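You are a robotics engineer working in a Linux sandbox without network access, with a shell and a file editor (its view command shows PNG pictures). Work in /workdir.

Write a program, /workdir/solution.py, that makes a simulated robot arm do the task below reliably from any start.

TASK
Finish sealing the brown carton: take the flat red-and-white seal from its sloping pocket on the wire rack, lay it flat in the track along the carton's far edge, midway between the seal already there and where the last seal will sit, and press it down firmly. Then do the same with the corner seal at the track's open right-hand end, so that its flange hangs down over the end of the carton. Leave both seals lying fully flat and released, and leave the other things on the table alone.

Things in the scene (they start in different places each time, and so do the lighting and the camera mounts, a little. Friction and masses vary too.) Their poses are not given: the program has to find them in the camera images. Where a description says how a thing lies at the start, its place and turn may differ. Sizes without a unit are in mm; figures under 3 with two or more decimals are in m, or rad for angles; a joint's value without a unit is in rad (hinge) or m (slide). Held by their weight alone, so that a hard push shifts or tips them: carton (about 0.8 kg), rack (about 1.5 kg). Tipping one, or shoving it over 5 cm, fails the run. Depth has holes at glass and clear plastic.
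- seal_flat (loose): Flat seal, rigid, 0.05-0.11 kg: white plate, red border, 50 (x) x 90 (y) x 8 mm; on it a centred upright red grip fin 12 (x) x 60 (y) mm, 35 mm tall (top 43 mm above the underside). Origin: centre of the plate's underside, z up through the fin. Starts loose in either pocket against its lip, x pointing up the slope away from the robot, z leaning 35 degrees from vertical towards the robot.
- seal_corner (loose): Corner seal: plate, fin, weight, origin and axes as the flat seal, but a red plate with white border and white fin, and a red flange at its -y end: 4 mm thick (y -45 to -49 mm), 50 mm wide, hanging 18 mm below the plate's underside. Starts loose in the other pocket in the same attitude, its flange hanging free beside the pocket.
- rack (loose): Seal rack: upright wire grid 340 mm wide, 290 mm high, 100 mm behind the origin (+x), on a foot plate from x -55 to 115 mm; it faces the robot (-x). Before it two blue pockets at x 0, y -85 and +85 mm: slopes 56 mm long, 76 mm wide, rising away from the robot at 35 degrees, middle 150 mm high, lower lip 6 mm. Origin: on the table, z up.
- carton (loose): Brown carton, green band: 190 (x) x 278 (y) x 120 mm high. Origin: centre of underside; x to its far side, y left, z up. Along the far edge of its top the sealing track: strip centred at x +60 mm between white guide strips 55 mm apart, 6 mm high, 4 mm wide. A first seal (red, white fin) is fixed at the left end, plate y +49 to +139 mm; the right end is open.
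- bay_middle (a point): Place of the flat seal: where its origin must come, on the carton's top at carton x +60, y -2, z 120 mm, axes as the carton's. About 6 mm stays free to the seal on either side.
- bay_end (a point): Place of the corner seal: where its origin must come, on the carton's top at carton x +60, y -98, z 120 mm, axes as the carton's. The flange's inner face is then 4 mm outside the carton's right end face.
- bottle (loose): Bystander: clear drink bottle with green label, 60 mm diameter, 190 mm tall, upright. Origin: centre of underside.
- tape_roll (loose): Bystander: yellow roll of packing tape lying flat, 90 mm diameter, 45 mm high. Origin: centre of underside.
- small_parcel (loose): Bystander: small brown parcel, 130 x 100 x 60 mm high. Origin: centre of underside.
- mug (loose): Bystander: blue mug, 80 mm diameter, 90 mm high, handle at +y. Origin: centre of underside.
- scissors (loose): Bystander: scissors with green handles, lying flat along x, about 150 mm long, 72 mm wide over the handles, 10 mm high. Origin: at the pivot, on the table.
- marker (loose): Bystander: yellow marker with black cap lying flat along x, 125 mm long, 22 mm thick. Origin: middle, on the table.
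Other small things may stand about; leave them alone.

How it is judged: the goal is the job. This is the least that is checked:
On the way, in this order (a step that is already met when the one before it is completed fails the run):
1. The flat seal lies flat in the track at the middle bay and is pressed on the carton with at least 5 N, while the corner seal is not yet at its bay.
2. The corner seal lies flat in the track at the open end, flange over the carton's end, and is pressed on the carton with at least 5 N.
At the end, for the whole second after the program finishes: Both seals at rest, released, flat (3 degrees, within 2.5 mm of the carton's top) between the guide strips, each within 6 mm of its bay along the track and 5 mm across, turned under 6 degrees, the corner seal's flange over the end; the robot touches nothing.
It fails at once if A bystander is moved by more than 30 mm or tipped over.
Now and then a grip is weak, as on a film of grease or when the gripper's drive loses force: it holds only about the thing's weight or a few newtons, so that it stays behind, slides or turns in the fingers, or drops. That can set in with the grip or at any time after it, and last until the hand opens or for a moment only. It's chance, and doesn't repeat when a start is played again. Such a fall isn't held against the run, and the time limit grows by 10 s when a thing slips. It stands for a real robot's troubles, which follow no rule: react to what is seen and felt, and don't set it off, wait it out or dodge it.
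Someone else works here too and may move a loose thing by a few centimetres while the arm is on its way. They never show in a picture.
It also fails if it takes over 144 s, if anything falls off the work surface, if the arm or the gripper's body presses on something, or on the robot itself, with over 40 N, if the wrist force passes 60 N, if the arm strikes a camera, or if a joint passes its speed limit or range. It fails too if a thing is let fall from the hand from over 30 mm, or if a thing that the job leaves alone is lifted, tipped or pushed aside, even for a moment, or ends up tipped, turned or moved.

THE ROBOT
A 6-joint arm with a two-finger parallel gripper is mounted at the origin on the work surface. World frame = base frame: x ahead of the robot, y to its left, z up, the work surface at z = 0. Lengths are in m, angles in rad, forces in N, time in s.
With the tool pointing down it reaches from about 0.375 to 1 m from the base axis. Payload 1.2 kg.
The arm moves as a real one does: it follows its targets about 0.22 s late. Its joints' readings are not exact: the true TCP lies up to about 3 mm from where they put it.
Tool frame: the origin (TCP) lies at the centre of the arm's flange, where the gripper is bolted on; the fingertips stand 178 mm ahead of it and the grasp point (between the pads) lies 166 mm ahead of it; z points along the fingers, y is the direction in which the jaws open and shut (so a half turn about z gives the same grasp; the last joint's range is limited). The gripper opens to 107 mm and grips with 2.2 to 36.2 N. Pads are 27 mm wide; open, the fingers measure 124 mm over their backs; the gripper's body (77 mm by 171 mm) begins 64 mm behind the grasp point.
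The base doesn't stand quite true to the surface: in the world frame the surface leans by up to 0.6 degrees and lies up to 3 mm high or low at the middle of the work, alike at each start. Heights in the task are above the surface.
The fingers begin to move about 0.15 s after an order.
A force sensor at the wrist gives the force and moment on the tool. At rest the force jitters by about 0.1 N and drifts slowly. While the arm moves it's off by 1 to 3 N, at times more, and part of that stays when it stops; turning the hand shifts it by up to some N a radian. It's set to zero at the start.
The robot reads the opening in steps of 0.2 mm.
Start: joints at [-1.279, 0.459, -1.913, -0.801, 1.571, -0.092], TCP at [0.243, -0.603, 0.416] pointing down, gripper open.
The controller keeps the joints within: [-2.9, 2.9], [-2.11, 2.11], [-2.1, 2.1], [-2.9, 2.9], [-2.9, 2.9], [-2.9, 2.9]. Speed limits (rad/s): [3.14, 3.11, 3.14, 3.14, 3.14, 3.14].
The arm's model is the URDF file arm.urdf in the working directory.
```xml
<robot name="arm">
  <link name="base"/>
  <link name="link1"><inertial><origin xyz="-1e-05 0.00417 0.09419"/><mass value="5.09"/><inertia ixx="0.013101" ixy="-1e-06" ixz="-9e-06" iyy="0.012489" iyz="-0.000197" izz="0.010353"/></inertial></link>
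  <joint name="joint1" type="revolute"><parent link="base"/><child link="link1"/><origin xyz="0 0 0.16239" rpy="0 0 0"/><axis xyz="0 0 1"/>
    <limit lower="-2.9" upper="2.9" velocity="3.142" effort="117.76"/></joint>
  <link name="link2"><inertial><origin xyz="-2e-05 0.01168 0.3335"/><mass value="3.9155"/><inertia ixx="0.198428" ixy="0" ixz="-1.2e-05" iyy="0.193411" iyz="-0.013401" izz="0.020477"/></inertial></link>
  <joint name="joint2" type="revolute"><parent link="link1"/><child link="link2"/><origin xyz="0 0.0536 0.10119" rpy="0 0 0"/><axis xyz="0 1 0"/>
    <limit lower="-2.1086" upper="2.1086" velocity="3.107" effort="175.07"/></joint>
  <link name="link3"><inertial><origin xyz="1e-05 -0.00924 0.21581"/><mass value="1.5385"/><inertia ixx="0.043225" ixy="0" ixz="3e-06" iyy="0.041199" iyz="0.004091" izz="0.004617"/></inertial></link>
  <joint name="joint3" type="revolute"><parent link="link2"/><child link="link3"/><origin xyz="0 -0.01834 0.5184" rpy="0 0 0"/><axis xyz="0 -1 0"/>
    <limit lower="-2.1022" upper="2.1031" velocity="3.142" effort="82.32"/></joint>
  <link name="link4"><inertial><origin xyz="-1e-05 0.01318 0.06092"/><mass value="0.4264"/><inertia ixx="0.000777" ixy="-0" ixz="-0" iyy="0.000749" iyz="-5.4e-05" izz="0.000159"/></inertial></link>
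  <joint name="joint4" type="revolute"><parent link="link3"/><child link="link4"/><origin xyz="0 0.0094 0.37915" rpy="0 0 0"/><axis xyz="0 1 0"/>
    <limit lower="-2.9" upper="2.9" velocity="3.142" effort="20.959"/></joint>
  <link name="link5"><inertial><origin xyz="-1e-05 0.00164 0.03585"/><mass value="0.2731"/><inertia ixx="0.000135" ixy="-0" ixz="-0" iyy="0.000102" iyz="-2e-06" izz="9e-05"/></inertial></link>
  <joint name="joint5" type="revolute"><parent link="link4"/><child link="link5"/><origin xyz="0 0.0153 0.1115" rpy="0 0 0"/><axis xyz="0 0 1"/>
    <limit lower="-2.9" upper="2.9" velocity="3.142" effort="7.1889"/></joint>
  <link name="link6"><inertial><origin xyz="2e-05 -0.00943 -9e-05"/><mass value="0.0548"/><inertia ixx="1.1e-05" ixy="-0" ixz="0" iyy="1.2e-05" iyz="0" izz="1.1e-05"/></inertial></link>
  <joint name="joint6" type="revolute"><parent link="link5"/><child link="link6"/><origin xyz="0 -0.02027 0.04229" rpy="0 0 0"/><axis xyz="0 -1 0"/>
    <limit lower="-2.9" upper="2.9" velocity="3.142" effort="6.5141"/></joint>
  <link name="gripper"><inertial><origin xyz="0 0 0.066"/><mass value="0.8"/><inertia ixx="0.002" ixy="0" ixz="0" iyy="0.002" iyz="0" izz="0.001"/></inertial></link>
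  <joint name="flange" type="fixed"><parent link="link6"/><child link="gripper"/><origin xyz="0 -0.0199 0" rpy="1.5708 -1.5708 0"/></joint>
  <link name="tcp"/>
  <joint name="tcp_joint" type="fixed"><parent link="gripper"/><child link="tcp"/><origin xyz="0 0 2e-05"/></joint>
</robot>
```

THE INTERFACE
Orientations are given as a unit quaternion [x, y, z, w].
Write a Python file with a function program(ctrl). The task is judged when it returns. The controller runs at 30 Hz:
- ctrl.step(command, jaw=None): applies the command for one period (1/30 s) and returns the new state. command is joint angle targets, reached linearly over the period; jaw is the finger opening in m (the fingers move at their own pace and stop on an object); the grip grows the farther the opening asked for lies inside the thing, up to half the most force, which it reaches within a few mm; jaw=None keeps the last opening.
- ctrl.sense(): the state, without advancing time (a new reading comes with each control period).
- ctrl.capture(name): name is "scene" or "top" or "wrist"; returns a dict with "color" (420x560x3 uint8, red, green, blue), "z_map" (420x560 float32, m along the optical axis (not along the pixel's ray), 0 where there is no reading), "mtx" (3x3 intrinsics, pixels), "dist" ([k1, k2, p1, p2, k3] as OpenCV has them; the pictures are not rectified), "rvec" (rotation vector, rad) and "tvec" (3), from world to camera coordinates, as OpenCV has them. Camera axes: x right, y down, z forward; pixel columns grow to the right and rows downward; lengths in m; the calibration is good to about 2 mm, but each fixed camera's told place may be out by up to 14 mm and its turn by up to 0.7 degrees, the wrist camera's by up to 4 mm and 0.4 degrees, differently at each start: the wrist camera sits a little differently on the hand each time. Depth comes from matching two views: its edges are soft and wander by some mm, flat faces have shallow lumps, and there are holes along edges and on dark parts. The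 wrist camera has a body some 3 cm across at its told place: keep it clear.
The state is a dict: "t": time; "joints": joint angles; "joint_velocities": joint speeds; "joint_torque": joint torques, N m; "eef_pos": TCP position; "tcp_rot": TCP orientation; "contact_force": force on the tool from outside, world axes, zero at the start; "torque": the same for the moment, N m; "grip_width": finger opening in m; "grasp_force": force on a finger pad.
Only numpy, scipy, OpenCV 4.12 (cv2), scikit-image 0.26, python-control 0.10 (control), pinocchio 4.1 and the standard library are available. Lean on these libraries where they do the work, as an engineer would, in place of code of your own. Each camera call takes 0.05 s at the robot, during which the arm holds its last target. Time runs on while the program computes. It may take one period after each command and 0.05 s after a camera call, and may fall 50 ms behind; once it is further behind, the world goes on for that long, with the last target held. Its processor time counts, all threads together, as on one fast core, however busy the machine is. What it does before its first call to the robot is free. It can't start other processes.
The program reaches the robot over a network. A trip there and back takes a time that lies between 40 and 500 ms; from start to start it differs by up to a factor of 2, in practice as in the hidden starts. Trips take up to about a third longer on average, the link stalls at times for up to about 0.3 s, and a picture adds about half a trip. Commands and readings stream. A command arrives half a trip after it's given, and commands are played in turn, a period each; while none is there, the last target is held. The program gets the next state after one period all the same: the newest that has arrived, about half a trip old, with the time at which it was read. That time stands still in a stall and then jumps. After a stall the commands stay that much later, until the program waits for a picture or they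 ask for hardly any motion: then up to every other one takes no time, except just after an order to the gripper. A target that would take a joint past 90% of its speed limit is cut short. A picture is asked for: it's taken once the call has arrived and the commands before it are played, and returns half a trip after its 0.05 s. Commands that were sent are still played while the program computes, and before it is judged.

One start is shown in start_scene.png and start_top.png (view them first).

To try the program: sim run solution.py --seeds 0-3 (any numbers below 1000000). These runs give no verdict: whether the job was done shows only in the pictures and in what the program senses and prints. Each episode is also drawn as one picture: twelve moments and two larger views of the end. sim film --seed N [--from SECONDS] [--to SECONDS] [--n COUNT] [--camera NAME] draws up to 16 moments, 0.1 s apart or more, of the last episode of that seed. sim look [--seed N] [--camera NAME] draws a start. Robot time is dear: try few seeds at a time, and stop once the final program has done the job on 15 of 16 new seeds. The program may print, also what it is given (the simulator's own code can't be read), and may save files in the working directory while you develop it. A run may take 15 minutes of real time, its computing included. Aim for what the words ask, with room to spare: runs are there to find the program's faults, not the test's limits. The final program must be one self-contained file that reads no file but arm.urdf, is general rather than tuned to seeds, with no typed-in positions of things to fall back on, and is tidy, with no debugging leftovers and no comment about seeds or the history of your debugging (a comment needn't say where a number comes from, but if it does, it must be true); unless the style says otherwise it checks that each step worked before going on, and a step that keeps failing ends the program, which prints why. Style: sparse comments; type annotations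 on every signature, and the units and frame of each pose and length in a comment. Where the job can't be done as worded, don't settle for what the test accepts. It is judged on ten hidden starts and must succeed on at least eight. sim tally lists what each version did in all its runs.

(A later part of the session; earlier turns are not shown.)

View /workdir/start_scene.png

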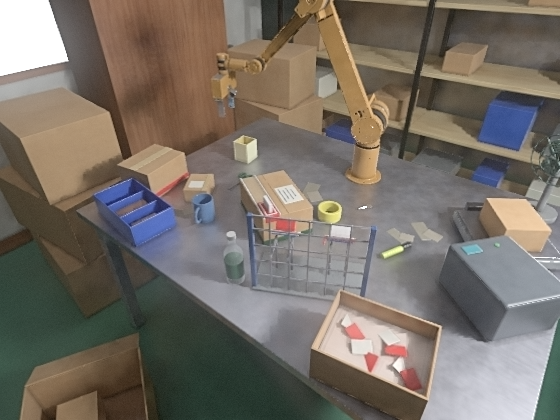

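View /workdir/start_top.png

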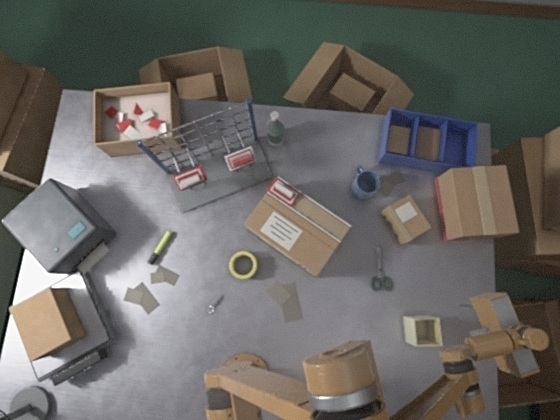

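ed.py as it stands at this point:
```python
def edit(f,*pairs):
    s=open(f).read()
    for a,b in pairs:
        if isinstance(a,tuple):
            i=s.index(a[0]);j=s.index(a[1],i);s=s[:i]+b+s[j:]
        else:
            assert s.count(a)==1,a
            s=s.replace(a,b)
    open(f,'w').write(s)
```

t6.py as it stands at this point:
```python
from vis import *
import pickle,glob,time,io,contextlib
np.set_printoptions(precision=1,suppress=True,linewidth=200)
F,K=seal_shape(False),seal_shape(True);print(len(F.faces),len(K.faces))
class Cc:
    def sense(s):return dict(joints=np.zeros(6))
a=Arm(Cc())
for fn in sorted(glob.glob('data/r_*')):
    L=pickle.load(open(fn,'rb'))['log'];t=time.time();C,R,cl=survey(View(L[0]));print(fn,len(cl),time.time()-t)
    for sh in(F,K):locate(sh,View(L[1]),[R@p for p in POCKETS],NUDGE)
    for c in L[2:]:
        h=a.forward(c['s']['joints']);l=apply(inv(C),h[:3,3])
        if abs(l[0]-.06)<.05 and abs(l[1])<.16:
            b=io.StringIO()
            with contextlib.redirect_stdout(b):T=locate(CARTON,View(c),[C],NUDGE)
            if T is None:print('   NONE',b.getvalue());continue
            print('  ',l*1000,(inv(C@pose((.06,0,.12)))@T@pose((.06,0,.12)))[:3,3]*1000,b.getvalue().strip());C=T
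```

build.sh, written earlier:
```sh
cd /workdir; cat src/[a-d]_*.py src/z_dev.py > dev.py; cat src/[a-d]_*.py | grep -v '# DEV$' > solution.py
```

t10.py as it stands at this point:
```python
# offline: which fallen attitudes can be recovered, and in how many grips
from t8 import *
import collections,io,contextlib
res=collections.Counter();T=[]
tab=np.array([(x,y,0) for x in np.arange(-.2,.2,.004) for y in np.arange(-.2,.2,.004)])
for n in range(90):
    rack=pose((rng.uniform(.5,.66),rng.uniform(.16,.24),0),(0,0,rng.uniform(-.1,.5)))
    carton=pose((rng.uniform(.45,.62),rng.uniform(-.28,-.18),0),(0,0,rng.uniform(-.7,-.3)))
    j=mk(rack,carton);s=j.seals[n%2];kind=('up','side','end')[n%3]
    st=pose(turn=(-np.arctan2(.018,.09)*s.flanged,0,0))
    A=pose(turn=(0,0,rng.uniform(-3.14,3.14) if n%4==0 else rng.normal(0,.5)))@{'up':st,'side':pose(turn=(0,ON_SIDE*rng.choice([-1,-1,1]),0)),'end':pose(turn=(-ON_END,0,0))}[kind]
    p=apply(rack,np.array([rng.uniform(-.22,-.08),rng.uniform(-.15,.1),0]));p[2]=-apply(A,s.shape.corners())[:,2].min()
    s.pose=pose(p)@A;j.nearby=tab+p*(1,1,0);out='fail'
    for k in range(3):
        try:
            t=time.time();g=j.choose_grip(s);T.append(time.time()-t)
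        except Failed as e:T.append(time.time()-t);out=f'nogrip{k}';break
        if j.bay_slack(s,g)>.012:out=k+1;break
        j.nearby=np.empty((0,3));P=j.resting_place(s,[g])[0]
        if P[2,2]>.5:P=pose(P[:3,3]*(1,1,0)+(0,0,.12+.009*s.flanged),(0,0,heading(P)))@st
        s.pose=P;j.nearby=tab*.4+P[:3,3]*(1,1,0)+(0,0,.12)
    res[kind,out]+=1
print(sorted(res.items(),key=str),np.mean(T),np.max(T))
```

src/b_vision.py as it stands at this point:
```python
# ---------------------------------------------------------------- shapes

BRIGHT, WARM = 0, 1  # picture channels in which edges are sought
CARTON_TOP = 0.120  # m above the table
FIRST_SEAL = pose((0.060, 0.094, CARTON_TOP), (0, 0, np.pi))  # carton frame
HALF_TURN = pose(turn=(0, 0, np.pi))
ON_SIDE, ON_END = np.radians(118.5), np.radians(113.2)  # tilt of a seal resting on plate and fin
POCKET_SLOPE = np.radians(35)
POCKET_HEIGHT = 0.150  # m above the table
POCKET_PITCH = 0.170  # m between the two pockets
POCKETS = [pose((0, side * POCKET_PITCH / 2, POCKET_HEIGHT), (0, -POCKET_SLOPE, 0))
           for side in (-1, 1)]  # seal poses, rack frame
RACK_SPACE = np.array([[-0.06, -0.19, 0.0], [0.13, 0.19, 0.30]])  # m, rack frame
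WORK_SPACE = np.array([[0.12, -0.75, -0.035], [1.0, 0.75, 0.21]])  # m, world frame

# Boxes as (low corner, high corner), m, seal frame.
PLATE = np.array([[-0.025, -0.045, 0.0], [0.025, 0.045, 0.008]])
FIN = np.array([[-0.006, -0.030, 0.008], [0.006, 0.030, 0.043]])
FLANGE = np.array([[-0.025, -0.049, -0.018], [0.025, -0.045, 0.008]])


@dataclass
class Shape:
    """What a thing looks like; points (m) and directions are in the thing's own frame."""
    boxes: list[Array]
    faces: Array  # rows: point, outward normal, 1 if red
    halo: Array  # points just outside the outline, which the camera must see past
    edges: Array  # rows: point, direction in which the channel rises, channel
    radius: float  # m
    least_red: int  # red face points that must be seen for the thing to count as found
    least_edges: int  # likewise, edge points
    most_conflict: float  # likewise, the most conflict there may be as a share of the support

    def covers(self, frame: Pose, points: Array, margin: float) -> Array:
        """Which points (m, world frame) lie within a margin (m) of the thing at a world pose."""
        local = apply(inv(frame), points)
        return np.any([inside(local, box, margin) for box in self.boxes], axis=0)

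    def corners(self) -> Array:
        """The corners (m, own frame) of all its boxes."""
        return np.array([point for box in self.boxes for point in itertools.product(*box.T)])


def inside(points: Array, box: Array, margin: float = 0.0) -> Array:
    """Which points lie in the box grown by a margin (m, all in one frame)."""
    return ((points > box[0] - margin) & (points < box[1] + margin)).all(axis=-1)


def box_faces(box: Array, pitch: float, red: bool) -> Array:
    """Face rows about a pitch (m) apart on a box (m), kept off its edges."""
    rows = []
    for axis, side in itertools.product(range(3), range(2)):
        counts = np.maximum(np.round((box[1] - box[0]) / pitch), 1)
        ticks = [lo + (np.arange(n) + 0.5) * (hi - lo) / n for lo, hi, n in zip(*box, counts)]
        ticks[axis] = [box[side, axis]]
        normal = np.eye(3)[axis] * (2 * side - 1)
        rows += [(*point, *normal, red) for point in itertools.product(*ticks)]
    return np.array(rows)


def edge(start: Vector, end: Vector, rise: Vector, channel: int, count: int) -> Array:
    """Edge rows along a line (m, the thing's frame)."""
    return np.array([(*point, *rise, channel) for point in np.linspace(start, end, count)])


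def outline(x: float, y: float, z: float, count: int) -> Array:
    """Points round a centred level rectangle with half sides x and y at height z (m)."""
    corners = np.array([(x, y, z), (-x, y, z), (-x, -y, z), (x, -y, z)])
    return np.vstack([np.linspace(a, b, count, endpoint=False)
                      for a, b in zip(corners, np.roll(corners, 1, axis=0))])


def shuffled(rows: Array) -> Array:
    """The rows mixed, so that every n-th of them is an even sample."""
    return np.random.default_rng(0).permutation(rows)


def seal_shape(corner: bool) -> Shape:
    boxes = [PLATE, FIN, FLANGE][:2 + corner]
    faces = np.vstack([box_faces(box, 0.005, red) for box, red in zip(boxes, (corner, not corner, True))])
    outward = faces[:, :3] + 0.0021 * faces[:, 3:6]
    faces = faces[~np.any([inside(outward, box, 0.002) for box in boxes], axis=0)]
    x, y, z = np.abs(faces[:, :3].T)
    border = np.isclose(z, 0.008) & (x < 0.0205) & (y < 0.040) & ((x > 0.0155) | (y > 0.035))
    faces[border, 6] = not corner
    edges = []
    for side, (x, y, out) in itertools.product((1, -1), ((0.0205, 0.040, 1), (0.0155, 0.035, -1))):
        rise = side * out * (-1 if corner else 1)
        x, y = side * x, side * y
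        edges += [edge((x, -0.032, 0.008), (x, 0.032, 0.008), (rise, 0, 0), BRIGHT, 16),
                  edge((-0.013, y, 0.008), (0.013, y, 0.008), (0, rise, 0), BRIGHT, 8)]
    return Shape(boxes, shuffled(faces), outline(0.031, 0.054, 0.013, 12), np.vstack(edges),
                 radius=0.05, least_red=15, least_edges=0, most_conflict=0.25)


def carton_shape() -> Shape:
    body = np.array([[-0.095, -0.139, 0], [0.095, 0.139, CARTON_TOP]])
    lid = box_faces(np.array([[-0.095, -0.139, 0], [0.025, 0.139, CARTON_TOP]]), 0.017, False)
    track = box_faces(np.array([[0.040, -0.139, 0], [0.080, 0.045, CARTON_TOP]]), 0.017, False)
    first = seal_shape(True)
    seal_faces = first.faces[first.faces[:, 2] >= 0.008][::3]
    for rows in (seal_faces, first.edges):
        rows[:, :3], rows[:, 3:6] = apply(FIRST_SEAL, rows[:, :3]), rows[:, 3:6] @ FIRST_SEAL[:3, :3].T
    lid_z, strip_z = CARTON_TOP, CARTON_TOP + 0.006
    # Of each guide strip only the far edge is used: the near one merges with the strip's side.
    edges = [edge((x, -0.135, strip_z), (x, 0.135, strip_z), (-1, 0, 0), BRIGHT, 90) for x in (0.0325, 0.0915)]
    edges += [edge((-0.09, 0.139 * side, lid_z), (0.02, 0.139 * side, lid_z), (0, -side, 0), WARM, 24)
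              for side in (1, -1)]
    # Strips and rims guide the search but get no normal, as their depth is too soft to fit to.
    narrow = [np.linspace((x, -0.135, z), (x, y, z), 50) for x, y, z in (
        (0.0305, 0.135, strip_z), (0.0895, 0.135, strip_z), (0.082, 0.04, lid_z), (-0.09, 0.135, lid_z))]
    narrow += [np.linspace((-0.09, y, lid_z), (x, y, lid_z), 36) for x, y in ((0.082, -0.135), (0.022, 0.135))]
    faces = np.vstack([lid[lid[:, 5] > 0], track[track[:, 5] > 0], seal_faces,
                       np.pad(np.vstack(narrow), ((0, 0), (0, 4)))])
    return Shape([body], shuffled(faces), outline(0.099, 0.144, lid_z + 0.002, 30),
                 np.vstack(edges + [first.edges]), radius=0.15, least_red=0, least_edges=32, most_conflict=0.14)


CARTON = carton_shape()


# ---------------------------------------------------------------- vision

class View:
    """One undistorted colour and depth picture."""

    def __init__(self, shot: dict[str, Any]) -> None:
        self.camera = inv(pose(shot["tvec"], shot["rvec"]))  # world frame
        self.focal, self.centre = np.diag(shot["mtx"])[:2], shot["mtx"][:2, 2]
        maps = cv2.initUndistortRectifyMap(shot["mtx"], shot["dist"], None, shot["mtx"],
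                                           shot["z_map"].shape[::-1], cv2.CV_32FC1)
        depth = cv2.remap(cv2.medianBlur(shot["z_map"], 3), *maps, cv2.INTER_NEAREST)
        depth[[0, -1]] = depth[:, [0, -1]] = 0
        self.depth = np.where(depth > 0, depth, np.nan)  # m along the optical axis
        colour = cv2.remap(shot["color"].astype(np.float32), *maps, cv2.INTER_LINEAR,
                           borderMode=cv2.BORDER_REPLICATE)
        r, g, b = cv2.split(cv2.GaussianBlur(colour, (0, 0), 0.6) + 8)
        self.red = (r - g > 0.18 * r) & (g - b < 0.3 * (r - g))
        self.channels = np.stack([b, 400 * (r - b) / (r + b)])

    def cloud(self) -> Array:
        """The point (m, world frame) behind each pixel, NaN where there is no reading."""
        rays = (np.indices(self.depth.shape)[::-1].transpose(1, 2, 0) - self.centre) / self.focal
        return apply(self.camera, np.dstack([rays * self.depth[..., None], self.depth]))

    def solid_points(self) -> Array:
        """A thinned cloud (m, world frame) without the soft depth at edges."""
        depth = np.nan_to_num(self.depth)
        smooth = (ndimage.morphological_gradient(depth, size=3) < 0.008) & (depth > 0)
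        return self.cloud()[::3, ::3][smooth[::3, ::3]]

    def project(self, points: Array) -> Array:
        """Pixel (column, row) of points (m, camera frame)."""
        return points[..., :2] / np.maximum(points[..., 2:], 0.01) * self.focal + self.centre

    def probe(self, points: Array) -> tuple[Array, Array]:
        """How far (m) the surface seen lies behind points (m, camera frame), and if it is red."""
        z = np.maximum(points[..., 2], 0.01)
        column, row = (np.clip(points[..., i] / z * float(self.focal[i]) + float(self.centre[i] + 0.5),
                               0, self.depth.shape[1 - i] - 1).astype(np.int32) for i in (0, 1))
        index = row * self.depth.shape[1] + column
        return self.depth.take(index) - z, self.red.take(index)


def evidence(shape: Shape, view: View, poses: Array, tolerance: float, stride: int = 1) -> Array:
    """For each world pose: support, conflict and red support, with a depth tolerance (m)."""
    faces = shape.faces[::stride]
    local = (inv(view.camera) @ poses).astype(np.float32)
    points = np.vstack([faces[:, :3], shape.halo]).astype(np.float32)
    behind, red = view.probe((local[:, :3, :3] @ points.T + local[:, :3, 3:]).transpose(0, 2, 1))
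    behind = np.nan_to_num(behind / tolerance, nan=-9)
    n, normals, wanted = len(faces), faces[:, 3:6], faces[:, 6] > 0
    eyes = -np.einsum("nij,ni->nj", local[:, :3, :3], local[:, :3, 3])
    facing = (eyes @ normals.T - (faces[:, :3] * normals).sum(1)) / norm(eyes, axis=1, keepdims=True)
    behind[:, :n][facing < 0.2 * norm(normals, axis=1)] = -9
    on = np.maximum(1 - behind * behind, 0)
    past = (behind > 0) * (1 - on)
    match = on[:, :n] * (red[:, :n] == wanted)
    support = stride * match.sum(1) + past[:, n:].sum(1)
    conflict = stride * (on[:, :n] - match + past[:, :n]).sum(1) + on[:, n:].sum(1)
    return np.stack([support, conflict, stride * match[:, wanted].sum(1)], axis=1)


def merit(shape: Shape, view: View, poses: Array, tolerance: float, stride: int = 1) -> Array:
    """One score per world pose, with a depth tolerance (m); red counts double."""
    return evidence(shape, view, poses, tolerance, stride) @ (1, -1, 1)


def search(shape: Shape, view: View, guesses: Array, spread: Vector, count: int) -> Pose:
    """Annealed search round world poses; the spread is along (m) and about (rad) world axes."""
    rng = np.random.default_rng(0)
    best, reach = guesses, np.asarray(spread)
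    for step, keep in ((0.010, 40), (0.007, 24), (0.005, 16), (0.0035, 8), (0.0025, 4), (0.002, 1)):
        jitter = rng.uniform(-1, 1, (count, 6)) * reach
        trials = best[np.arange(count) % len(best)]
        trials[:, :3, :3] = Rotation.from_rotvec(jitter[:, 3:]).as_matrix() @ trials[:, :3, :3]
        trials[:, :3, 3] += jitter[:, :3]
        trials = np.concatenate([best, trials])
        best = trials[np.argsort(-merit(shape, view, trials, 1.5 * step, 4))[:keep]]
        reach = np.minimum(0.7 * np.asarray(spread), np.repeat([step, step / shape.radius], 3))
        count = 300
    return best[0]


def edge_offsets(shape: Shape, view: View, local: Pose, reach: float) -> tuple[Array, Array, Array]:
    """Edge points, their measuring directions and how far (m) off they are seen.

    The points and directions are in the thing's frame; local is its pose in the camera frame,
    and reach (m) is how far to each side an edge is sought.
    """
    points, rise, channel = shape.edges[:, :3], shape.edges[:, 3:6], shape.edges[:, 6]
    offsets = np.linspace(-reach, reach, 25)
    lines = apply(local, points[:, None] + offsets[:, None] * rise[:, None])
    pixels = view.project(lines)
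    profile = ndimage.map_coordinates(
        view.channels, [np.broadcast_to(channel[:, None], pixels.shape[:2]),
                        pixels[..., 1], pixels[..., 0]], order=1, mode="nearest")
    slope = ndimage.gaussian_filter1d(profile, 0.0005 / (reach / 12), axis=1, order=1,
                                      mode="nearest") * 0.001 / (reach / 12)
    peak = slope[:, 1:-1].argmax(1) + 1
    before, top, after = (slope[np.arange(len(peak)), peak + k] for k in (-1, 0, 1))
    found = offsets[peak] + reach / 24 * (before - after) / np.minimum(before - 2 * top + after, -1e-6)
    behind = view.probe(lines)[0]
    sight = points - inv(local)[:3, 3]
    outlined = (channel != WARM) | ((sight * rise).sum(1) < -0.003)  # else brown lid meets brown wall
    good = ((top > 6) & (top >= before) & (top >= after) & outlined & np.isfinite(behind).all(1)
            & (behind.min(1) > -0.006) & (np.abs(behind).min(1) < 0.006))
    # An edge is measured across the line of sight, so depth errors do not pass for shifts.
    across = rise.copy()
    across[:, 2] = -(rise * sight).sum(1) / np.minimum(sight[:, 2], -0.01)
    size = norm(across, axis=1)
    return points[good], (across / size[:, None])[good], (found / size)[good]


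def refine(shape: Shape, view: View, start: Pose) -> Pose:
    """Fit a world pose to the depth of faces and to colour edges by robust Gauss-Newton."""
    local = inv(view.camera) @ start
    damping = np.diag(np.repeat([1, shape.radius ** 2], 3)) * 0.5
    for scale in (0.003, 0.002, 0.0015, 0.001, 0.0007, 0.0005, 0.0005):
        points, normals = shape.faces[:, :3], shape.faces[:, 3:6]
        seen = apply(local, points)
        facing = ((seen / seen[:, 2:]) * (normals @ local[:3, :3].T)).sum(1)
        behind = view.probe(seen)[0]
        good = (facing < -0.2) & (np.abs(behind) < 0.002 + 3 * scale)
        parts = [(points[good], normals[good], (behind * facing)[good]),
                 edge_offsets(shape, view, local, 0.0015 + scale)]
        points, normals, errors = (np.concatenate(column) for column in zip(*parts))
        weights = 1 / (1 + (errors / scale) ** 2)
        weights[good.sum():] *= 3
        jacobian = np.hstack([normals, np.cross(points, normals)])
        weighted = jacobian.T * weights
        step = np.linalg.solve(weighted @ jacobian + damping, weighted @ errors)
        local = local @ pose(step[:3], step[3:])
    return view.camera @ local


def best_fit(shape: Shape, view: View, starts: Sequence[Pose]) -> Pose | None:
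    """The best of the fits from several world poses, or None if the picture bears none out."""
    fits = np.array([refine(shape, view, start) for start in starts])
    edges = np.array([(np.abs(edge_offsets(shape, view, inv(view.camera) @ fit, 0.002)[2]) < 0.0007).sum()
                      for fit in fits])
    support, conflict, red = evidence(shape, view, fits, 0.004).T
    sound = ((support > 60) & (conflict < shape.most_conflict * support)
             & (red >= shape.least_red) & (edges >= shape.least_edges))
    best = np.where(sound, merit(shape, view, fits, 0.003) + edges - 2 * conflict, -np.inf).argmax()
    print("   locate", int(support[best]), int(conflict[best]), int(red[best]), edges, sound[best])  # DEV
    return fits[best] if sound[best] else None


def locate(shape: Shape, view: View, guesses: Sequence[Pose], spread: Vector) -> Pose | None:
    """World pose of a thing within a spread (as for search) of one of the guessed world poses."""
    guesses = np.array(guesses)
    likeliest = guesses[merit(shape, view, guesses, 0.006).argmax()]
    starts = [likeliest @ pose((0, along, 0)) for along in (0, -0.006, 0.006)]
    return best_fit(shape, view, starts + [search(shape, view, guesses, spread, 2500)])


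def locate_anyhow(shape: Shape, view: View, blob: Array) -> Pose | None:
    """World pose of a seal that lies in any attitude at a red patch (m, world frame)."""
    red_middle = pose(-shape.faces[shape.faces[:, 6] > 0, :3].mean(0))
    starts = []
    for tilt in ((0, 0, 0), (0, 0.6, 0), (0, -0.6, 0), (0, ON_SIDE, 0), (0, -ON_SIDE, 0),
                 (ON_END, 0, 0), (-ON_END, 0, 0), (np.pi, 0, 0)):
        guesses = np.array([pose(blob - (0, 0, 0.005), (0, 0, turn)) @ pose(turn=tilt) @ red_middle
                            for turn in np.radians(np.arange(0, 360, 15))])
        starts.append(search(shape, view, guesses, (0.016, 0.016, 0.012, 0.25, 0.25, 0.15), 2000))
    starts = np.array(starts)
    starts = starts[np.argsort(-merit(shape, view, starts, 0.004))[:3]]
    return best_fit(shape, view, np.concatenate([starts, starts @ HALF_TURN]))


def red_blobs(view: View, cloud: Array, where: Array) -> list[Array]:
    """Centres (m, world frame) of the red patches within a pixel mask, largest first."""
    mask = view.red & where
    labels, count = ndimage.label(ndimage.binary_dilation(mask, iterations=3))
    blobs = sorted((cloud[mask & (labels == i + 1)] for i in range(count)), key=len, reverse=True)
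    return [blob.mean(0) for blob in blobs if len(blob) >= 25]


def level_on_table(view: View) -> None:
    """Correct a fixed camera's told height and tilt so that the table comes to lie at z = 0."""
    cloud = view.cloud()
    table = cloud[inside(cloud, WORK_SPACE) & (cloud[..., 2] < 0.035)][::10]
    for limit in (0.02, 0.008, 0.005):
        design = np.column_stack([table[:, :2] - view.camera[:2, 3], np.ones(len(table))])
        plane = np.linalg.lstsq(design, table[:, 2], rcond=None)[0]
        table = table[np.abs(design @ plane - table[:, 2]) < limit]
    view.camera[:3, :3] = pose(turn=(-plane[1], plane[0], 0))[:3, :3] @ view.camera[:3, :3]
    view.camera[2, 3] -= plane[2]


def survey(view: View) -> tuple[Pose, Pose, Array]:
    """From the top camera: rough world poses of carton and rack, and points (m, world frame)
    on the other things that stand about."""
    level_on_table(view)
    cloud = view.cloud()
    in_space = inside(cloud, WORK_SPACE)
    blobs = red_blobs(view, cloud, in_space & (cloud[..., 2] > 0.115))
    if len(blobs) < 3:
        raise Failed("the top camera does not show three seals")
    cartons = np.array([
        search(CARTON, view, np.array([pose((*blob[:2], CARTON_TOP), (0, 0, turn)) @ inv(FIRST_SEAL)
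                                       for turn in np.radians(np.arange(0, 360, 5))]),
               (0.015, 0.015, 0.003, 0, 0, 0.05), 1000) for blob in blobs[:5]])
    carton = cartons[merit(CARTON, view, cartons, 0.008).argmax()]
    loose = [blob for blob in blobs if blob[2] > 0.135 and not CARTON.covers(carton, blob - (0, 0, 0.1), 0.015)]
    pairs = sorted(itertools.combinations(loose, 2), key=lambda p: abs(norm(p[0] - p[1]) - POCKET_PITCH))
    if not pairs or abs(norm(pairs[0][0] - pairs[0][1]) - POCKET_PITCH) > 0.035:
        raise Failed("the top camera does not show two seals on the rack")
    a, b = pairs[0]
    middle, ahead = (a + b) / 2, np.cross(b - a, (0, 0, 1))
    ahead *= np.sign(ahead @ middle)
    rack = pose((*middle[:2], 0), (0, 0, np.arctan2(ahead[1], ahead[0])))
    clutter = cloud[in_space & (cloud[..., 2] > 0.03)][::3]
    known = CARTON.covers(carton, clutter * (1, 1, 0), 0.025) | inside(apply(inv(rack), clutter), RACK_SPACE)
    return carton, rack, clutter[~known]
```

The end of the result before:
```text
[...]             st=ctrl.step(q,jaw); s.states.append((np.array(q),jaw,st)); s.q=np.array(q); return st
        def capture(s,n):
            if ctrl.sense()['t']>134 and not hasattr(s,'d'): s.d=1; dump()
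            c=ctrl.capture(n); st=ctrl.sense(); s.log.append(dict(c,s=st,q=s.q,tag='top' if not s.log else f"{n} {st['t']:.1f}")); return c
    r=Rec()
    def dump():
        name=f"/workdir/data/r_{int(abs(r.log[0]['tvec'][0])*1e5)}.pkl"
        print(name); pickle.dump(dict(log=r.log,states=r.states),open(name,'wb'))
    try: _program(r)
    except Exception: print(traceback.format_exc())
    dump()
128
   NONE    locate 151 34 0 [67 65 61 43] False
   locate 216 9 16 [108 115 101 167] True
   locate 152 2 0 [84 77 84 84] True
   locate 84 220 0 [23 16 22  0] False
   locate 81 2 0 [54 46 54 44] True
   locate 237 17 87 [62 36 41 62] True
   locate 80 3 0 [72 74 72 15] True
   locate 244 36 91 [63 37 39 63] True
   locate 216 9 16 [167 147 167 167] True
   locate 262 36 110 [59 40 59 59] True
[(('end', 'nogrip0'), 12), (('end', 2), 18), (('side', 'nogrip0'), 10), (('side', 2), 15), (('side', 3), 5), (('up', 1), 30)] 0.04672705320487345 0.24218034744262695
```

```bash
cd /workdir; grep -B14 -A3 NONE o.txt | cut -c1-110; sed -i "s/out=f'nogrip{k}';break/out=f'nogrip{k}';print(kind,s.name,np.round(apply(inv(rack),s.pose[:3,3]),2),round(norm(p[:2]),2),'fin dir',round(np.degrees(np.arctan2(s.pose[1,2],s.pose[0,2])-np.arctan2(p[1],p[0]))));break/" t10.py; python3 t10.py
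```

```text
   [ 60.7 -99.2 234. ] [ 0.6 -0.8 -0.7] locate 195 1 7 [110 110  83 110] True
data/r_9588.pkl 9417 0.060881853103637695
   locate 189 11 72 [45 47 40 73] True
   locate 186 3 78 [ 4  8  2 76] True
   [ 60.   -2.8 227.9] [  0.4 -23.6  -1.5] locate 330 15 18 [132 143 127 173] True
   [ 60.1 -32.6 177.4] [ 0.5  0.6 -0.7] locate 213 4 11 [139 122 139 139] True
   [ 60.   -3.1 171.5] [-0.4  0.   0.2] locate 236 5 10 [139 134 139 139] True
   [ 59.9  -2.5 147.7] [-0.2 -0.2  0.1] locate 203 4 11 [129 117 103 129] True
   [ 59.4  -3.3 238.6] [ 0.3 -0.2  0.1] locate 353 17 20 [208 209 209 208] True
   [ 52.1 -99.8 241.3] [0.3 0.4 1.1] locate 152 2 0 [84 76 84 84] True
   [  53.3 -109.9  190.9] [-0.2  0.3 -0.1] locate 90 1 0 [50 47 44 50] True
   [ 53.  -99.  184.7] [-0.1  0.1  0.2] locate 80 4 0 [53 47 45 46] True
   [ 53.2 -98.8 160.4] [-0.1 -0.1 -0. ] locate 79 4 0 [54 46 42 44] True
   [ 53.7 -99.7 251.4] [-58.4   1.    0.3] locate 97 1 0 [72 74 64 56] True
   NONE    locate 151 34 0 [67 65 61 43] False

side c [-0.18 -0.04  0.03] 0.49 fin dir -15
end f [-0.12  0.01  0.04] 0.41 fin dir 43
end c [-0.1  -0.13  0.04] 0.55 fin dir 68
side c [-0.09 -0.06  0.03] 0.55 fin dir -13
side f [-0.1  -0.02  0.03] 0.49 fin dir -67
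end c [-0.09  0.04  0.04] 0.53 fin dir 77
side c [-0.12  0.05  0.03] 0.46 fin dir 9
side f [-0.14 -0.13  0.03] 0.51 fin dir -89
end f [-0.1   0.02  0.04] 0.43 fin dir 103
end c [-0.13 -0.06  0.04] 0.57 fin dir 84
end f [-0.09  0.09  0.04] 0.47 fin dir 1
side c [-0.13 -0.01  0.03] 0.48 fin dir -13
end f [-0.11 -0.14  0.04] 0.5 fin dir -40
end c [-0.1  -0.08  0.04] 0.6 fin dir 46
side c [-0.2   0.04  0.03] 0.44 fin dir -71
end f [-0.09  0.04  0.04] 0.57 fin dir 53
side f [-0.14 -0.    0.03] 0.51 fin dir 3
end c [-0.11 -0.12  0.04] 0.59 fin dir 48
side f [-0.11 -0.1   0.03] 0.5 fin dir -35
end f [-0.14  0.01  0.04] 0.54 fin dir 4
side c [-0.13 -0.09  0.03] 0.42 fin dir -178
end c [-0.14  0.04  0.04] 0.47 fin dir 55
[(('end', 'nogrip0'), 12), (('end', 2), 18), (('side', 'nogrip0'), 10), (('side', 2), 15), (('side', 3), 5), (('up', 1), 30)] 0.04786879854991024 0.24733448028564453
```

```bash
cd /workdir; python3 - <<'E'
from ed import edit
edit('src/b_vision.py',
('''    """The best of the fits from several world poses, or None if the picture bears none out."""''',
'''    """The best of the fits from several world poses, or None if the picture bears none out.

    Fits near the first pose along its x axis are favoured: one guide strip looks like the other.
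    """'''),
('''    best = np.where(sound, merit(shape, view, fits, 0.003) + edges - 2 * conflict, -np.inf).argmax()
''','''    strayed = np.abs((fits[:, :3, 3] - starts[0][:3, 3]) @ starts[0][:3, 0])
    scores = merit(shape, view, fits, 0.003) + edges - 2 * conflict - 1500 * strayed
    best = np.where(sound, scores, -np.inf).argmax()
'''))
E
sed -i 's/^INJECT = 0/import warnings; warnings.simplefilter("ignore")\nINJECT = 0/' src/z_dev.py; sed -i 's/INJECT = 2/INJECT = 1/' build.sh; sh build.sh; cp dev.py vis.py; python3 t6.py > o.txt; grep -c True o.txt; grep -E "NONE|False" o.txt; grep -A18 r_9588 o.txt | cut -c1-60 | tail -8; sim run drop.py --seeds 15-18 > o.txt; grep -vE "locate.*True|seen 0.000|off |in hand" o.txt
```

```text
138
   [ 53.2 -98.8 160.4] [-0.1 -0.1 -0. ] locate 79 4 0 [54 46
   [ 53.7 -99.7 251.4] [ 0.4 -0.3 -0.2] locate 80 3 0 [72 74
   [ 58.  -99.3 317.8] [ 0.7 -0.9 -1. ] locate 216 9 16 [167
   [ 42.  -97.2 236.8] [-0.2  0.5 -0.6] locate 183 14 8 [146
   [ 51.5 -97.7 187.5] [-0.2  0.6  0.1] locate 116 2 0 [66 6
   [ 59.3 -98.  163. ] [-0.1  0.2 -0.1] locate 87 0 0 [59 51
   [ 59.7 -91.  228.8] [ 0.1 -0.6  0. ] locate 161 0 7 [106 
   [  60.2 -109.8  178.4] [-0.2  0.4  0.3] locate 101 1 0 [5
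seed 15: ran (91.47 s, 1.36 s of it while the program computed)
  peaks (forces smoothed over 0.04 s; joint_speed as a share of its limit): {'wrist_N': 15.11, 'joint_speed': 0.51}
  printed:
      6.3 s  grip [ 0. -3.  0.] [ 0.  0. 26.]
      9.2 s  seen 0.0022 0.003
    INJECT 18.9083
     20.2 s  flat seal: it slipped out of the fingers
       locate 94 66 0 [0 0 0 8] False
     23.4 s  found at [ 0.509  0.194 -0.003] [-6.  0. -1.]
     23.4 s  grip [ 0. -3.  0.] [ 0.  0. 26.]
     26.7 s  seen 0.0040 0.004
     51.9 s  flat seal: pressed down with 15 N
     56.1 s  flat seal: lies flat in its bay
     56.1 s  grip [ 0. -3.  0.] [ 0.  0. 26.]
     85.1 s  corner seal: pressed down with 15 N
     89.6 s  flat seal: lies flat in its bay
     89.6 s  corner seal: lies flat in its bay
    Done: both seals are pressed down and lie flat in their bays.
    /workdir/data/r_7249.pkl
seed 16: ran (126.07 s, 1.8 s of it while the program computed)
  peaks (forces smoothed over 0.04 s; joint_speed as a share of its limit): {'wrist_N': 12.66, 'joint_speed': 0.5}; upsets: ['carton was moved 20 mm at 35.5 s']
  printed:
      5.6 s  grip [ 0. -3.  0.] [ 0.  0. 26.]
      8.4 s  seen 0.0017 0.019
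     16.8 s  flat seal: it slid in the fingers
    INJECT 17.8667
       locate 0 0 0 [0 0 0 0] False
     20.5 s  found at [0.59  0.333 0.143] [  3. -35.  -0.]
     20.5 s  grip [ 0. -3.  0.] [ 0.  0. 26.]
     23.6 s  seen 0.0028 0.010
     55.7 s  flat seal: pressed down with 13 N
     60.1 s  flat seal: is not in its bay
     60.1 s  grip [ 0. -7.  0.] [ 0.  0. 27.]
     84.3 s  flat seal: pressed down with 12 N
     88.6 s  flat seal: lies flat in its bay
     88.6 s  grip [ 0. -5.  0.] [ 0.  0. 27.]
    119.8 s  corner seal: pressed down with 12 N
    124.2 s  flat seal: lies flat in its bay
    124.2 s  corner seal: lies flat in its bay
    Done: both seals are pressed down and lie flat in their bays.
    /workdir/data/r_13582.pkl
seed 17: ran (151.08 s, 2.37 s of it while the program computed)
  peaks (forces smoothed over 0.04 s; joint_speed as a share of its limit): {'wrist_N': 13.34, 'joint_speed': 0.5}
  printed:
      6.1 s  grip [ 0. -3.  0.] [ 0.  0. 26.]
      8.8 s  seen 0.0011 0.007
    INJECT 18.1333
     19.3 s  flat seal: it slipped out of the fingers
       locate 4 2 0 [0 0 0 0] False
     22.7 s  found at [0.291 0.303 0.024] [-136.   61.  178.]
     22.7 s  grip [180. -88. 180.] [-9.  0. 27.]
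     27.0 s  seen 0.0013 0.019
     35.2 s  flat seal: setting it down to change the grip
     49.1 s  found at [ 0.493 -0.139  0.118] [-62.   0.  -1.]
     49.1 s  grip [ 0. -3.  0.] [ 0.  0. 26.]
     52.1 s  seen 0.0020 0.009
     80.6 s  flat seal: pressed down with 13 N
     85.0 s  flat seal: is not in its bay
     85.0 s  grip [ 0. -3.  0.] [ 0.  0. 26.]
    109.6 s  flat seal: pressed down with 13 N
    114.2 s  flat seal: lies flat in its bay
    114.2 s  grip [ 0. -3.  0.] [ 0.  0. 26.]
    118.3 s  seen 0.0064 0.061
    /workdir/data/r_6487.pkl
    144.8 s  corner seal: pressed down with 14 N
    149.2 s  flat seal: lies flat in its bay
    149.2 s  corner seal: lies flat in its bay
    Done: both seals are pressed down and lie flat in their bays.
    /workdir/data/r_6487.pkl
seed 18: ran (109.95 s, 1.56 s of it while the program computed)
  peaks (forces smoothed over 0.04 s; joint_speed as a share of its limit): {'wrist_N': 12.78, 'joint_speed': 0.5}; upsets: ['carton was moved 35 mm at 41.4 s']
  printed:
      5.6 s  grip [ 0. -9.  0.] [ 0.  0. 27.]
      8.3 s  seen 0.0019 0.006
    INJECT 17.3
     18.4 s  flat seal: it slipped out of the fingers
       locate 0 0 0 [0 0 0 0] False
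     21.6 s  found at [0.405 0.249 0.003] [-40.  -6.   3.]
     21.6 s  grip [ 0. -9.  0.] [ 0.  0. 27.]
     25.2 s  seen 0.0027 0.009
     52.9 s  flat seal: pressed down with 13 N
     57.0 s  flat seal: lies flat in its bay
     57.0 s  grip [ 0. -3.  0.] [ 0.  0. 26.]
     70.8 s  corner seal: it slid in the fingers
     74.5 s  found at [0.488 0.068 0.148] [ -4. -35.  -1.]
     74.5 s  grip [ 0. -1.  0.] [ 0.  0. 26.]
     77.6 s  seen 0.0024 0.013
    103.9 s  corner seal: pressed down with 13 N
    108.1 s  flat seal: lies flat in its bay
    108.1 s  corner seal: lies flat in its bay
    Done: both seals are pressed down and lie flat in their bays.
    /workdir/data/r_7586.pkl
seed 15 drawn, picture: /workdir/pics/film_41_15.png
seed 16 drawn, picture: /workdir/pics/film_41_16.png
seed 17 drawn, picture: /workdir/pics/film_41_17.png
seed 18 drawn, picture: /workdir/pics/film_41_18.png
4 run
```

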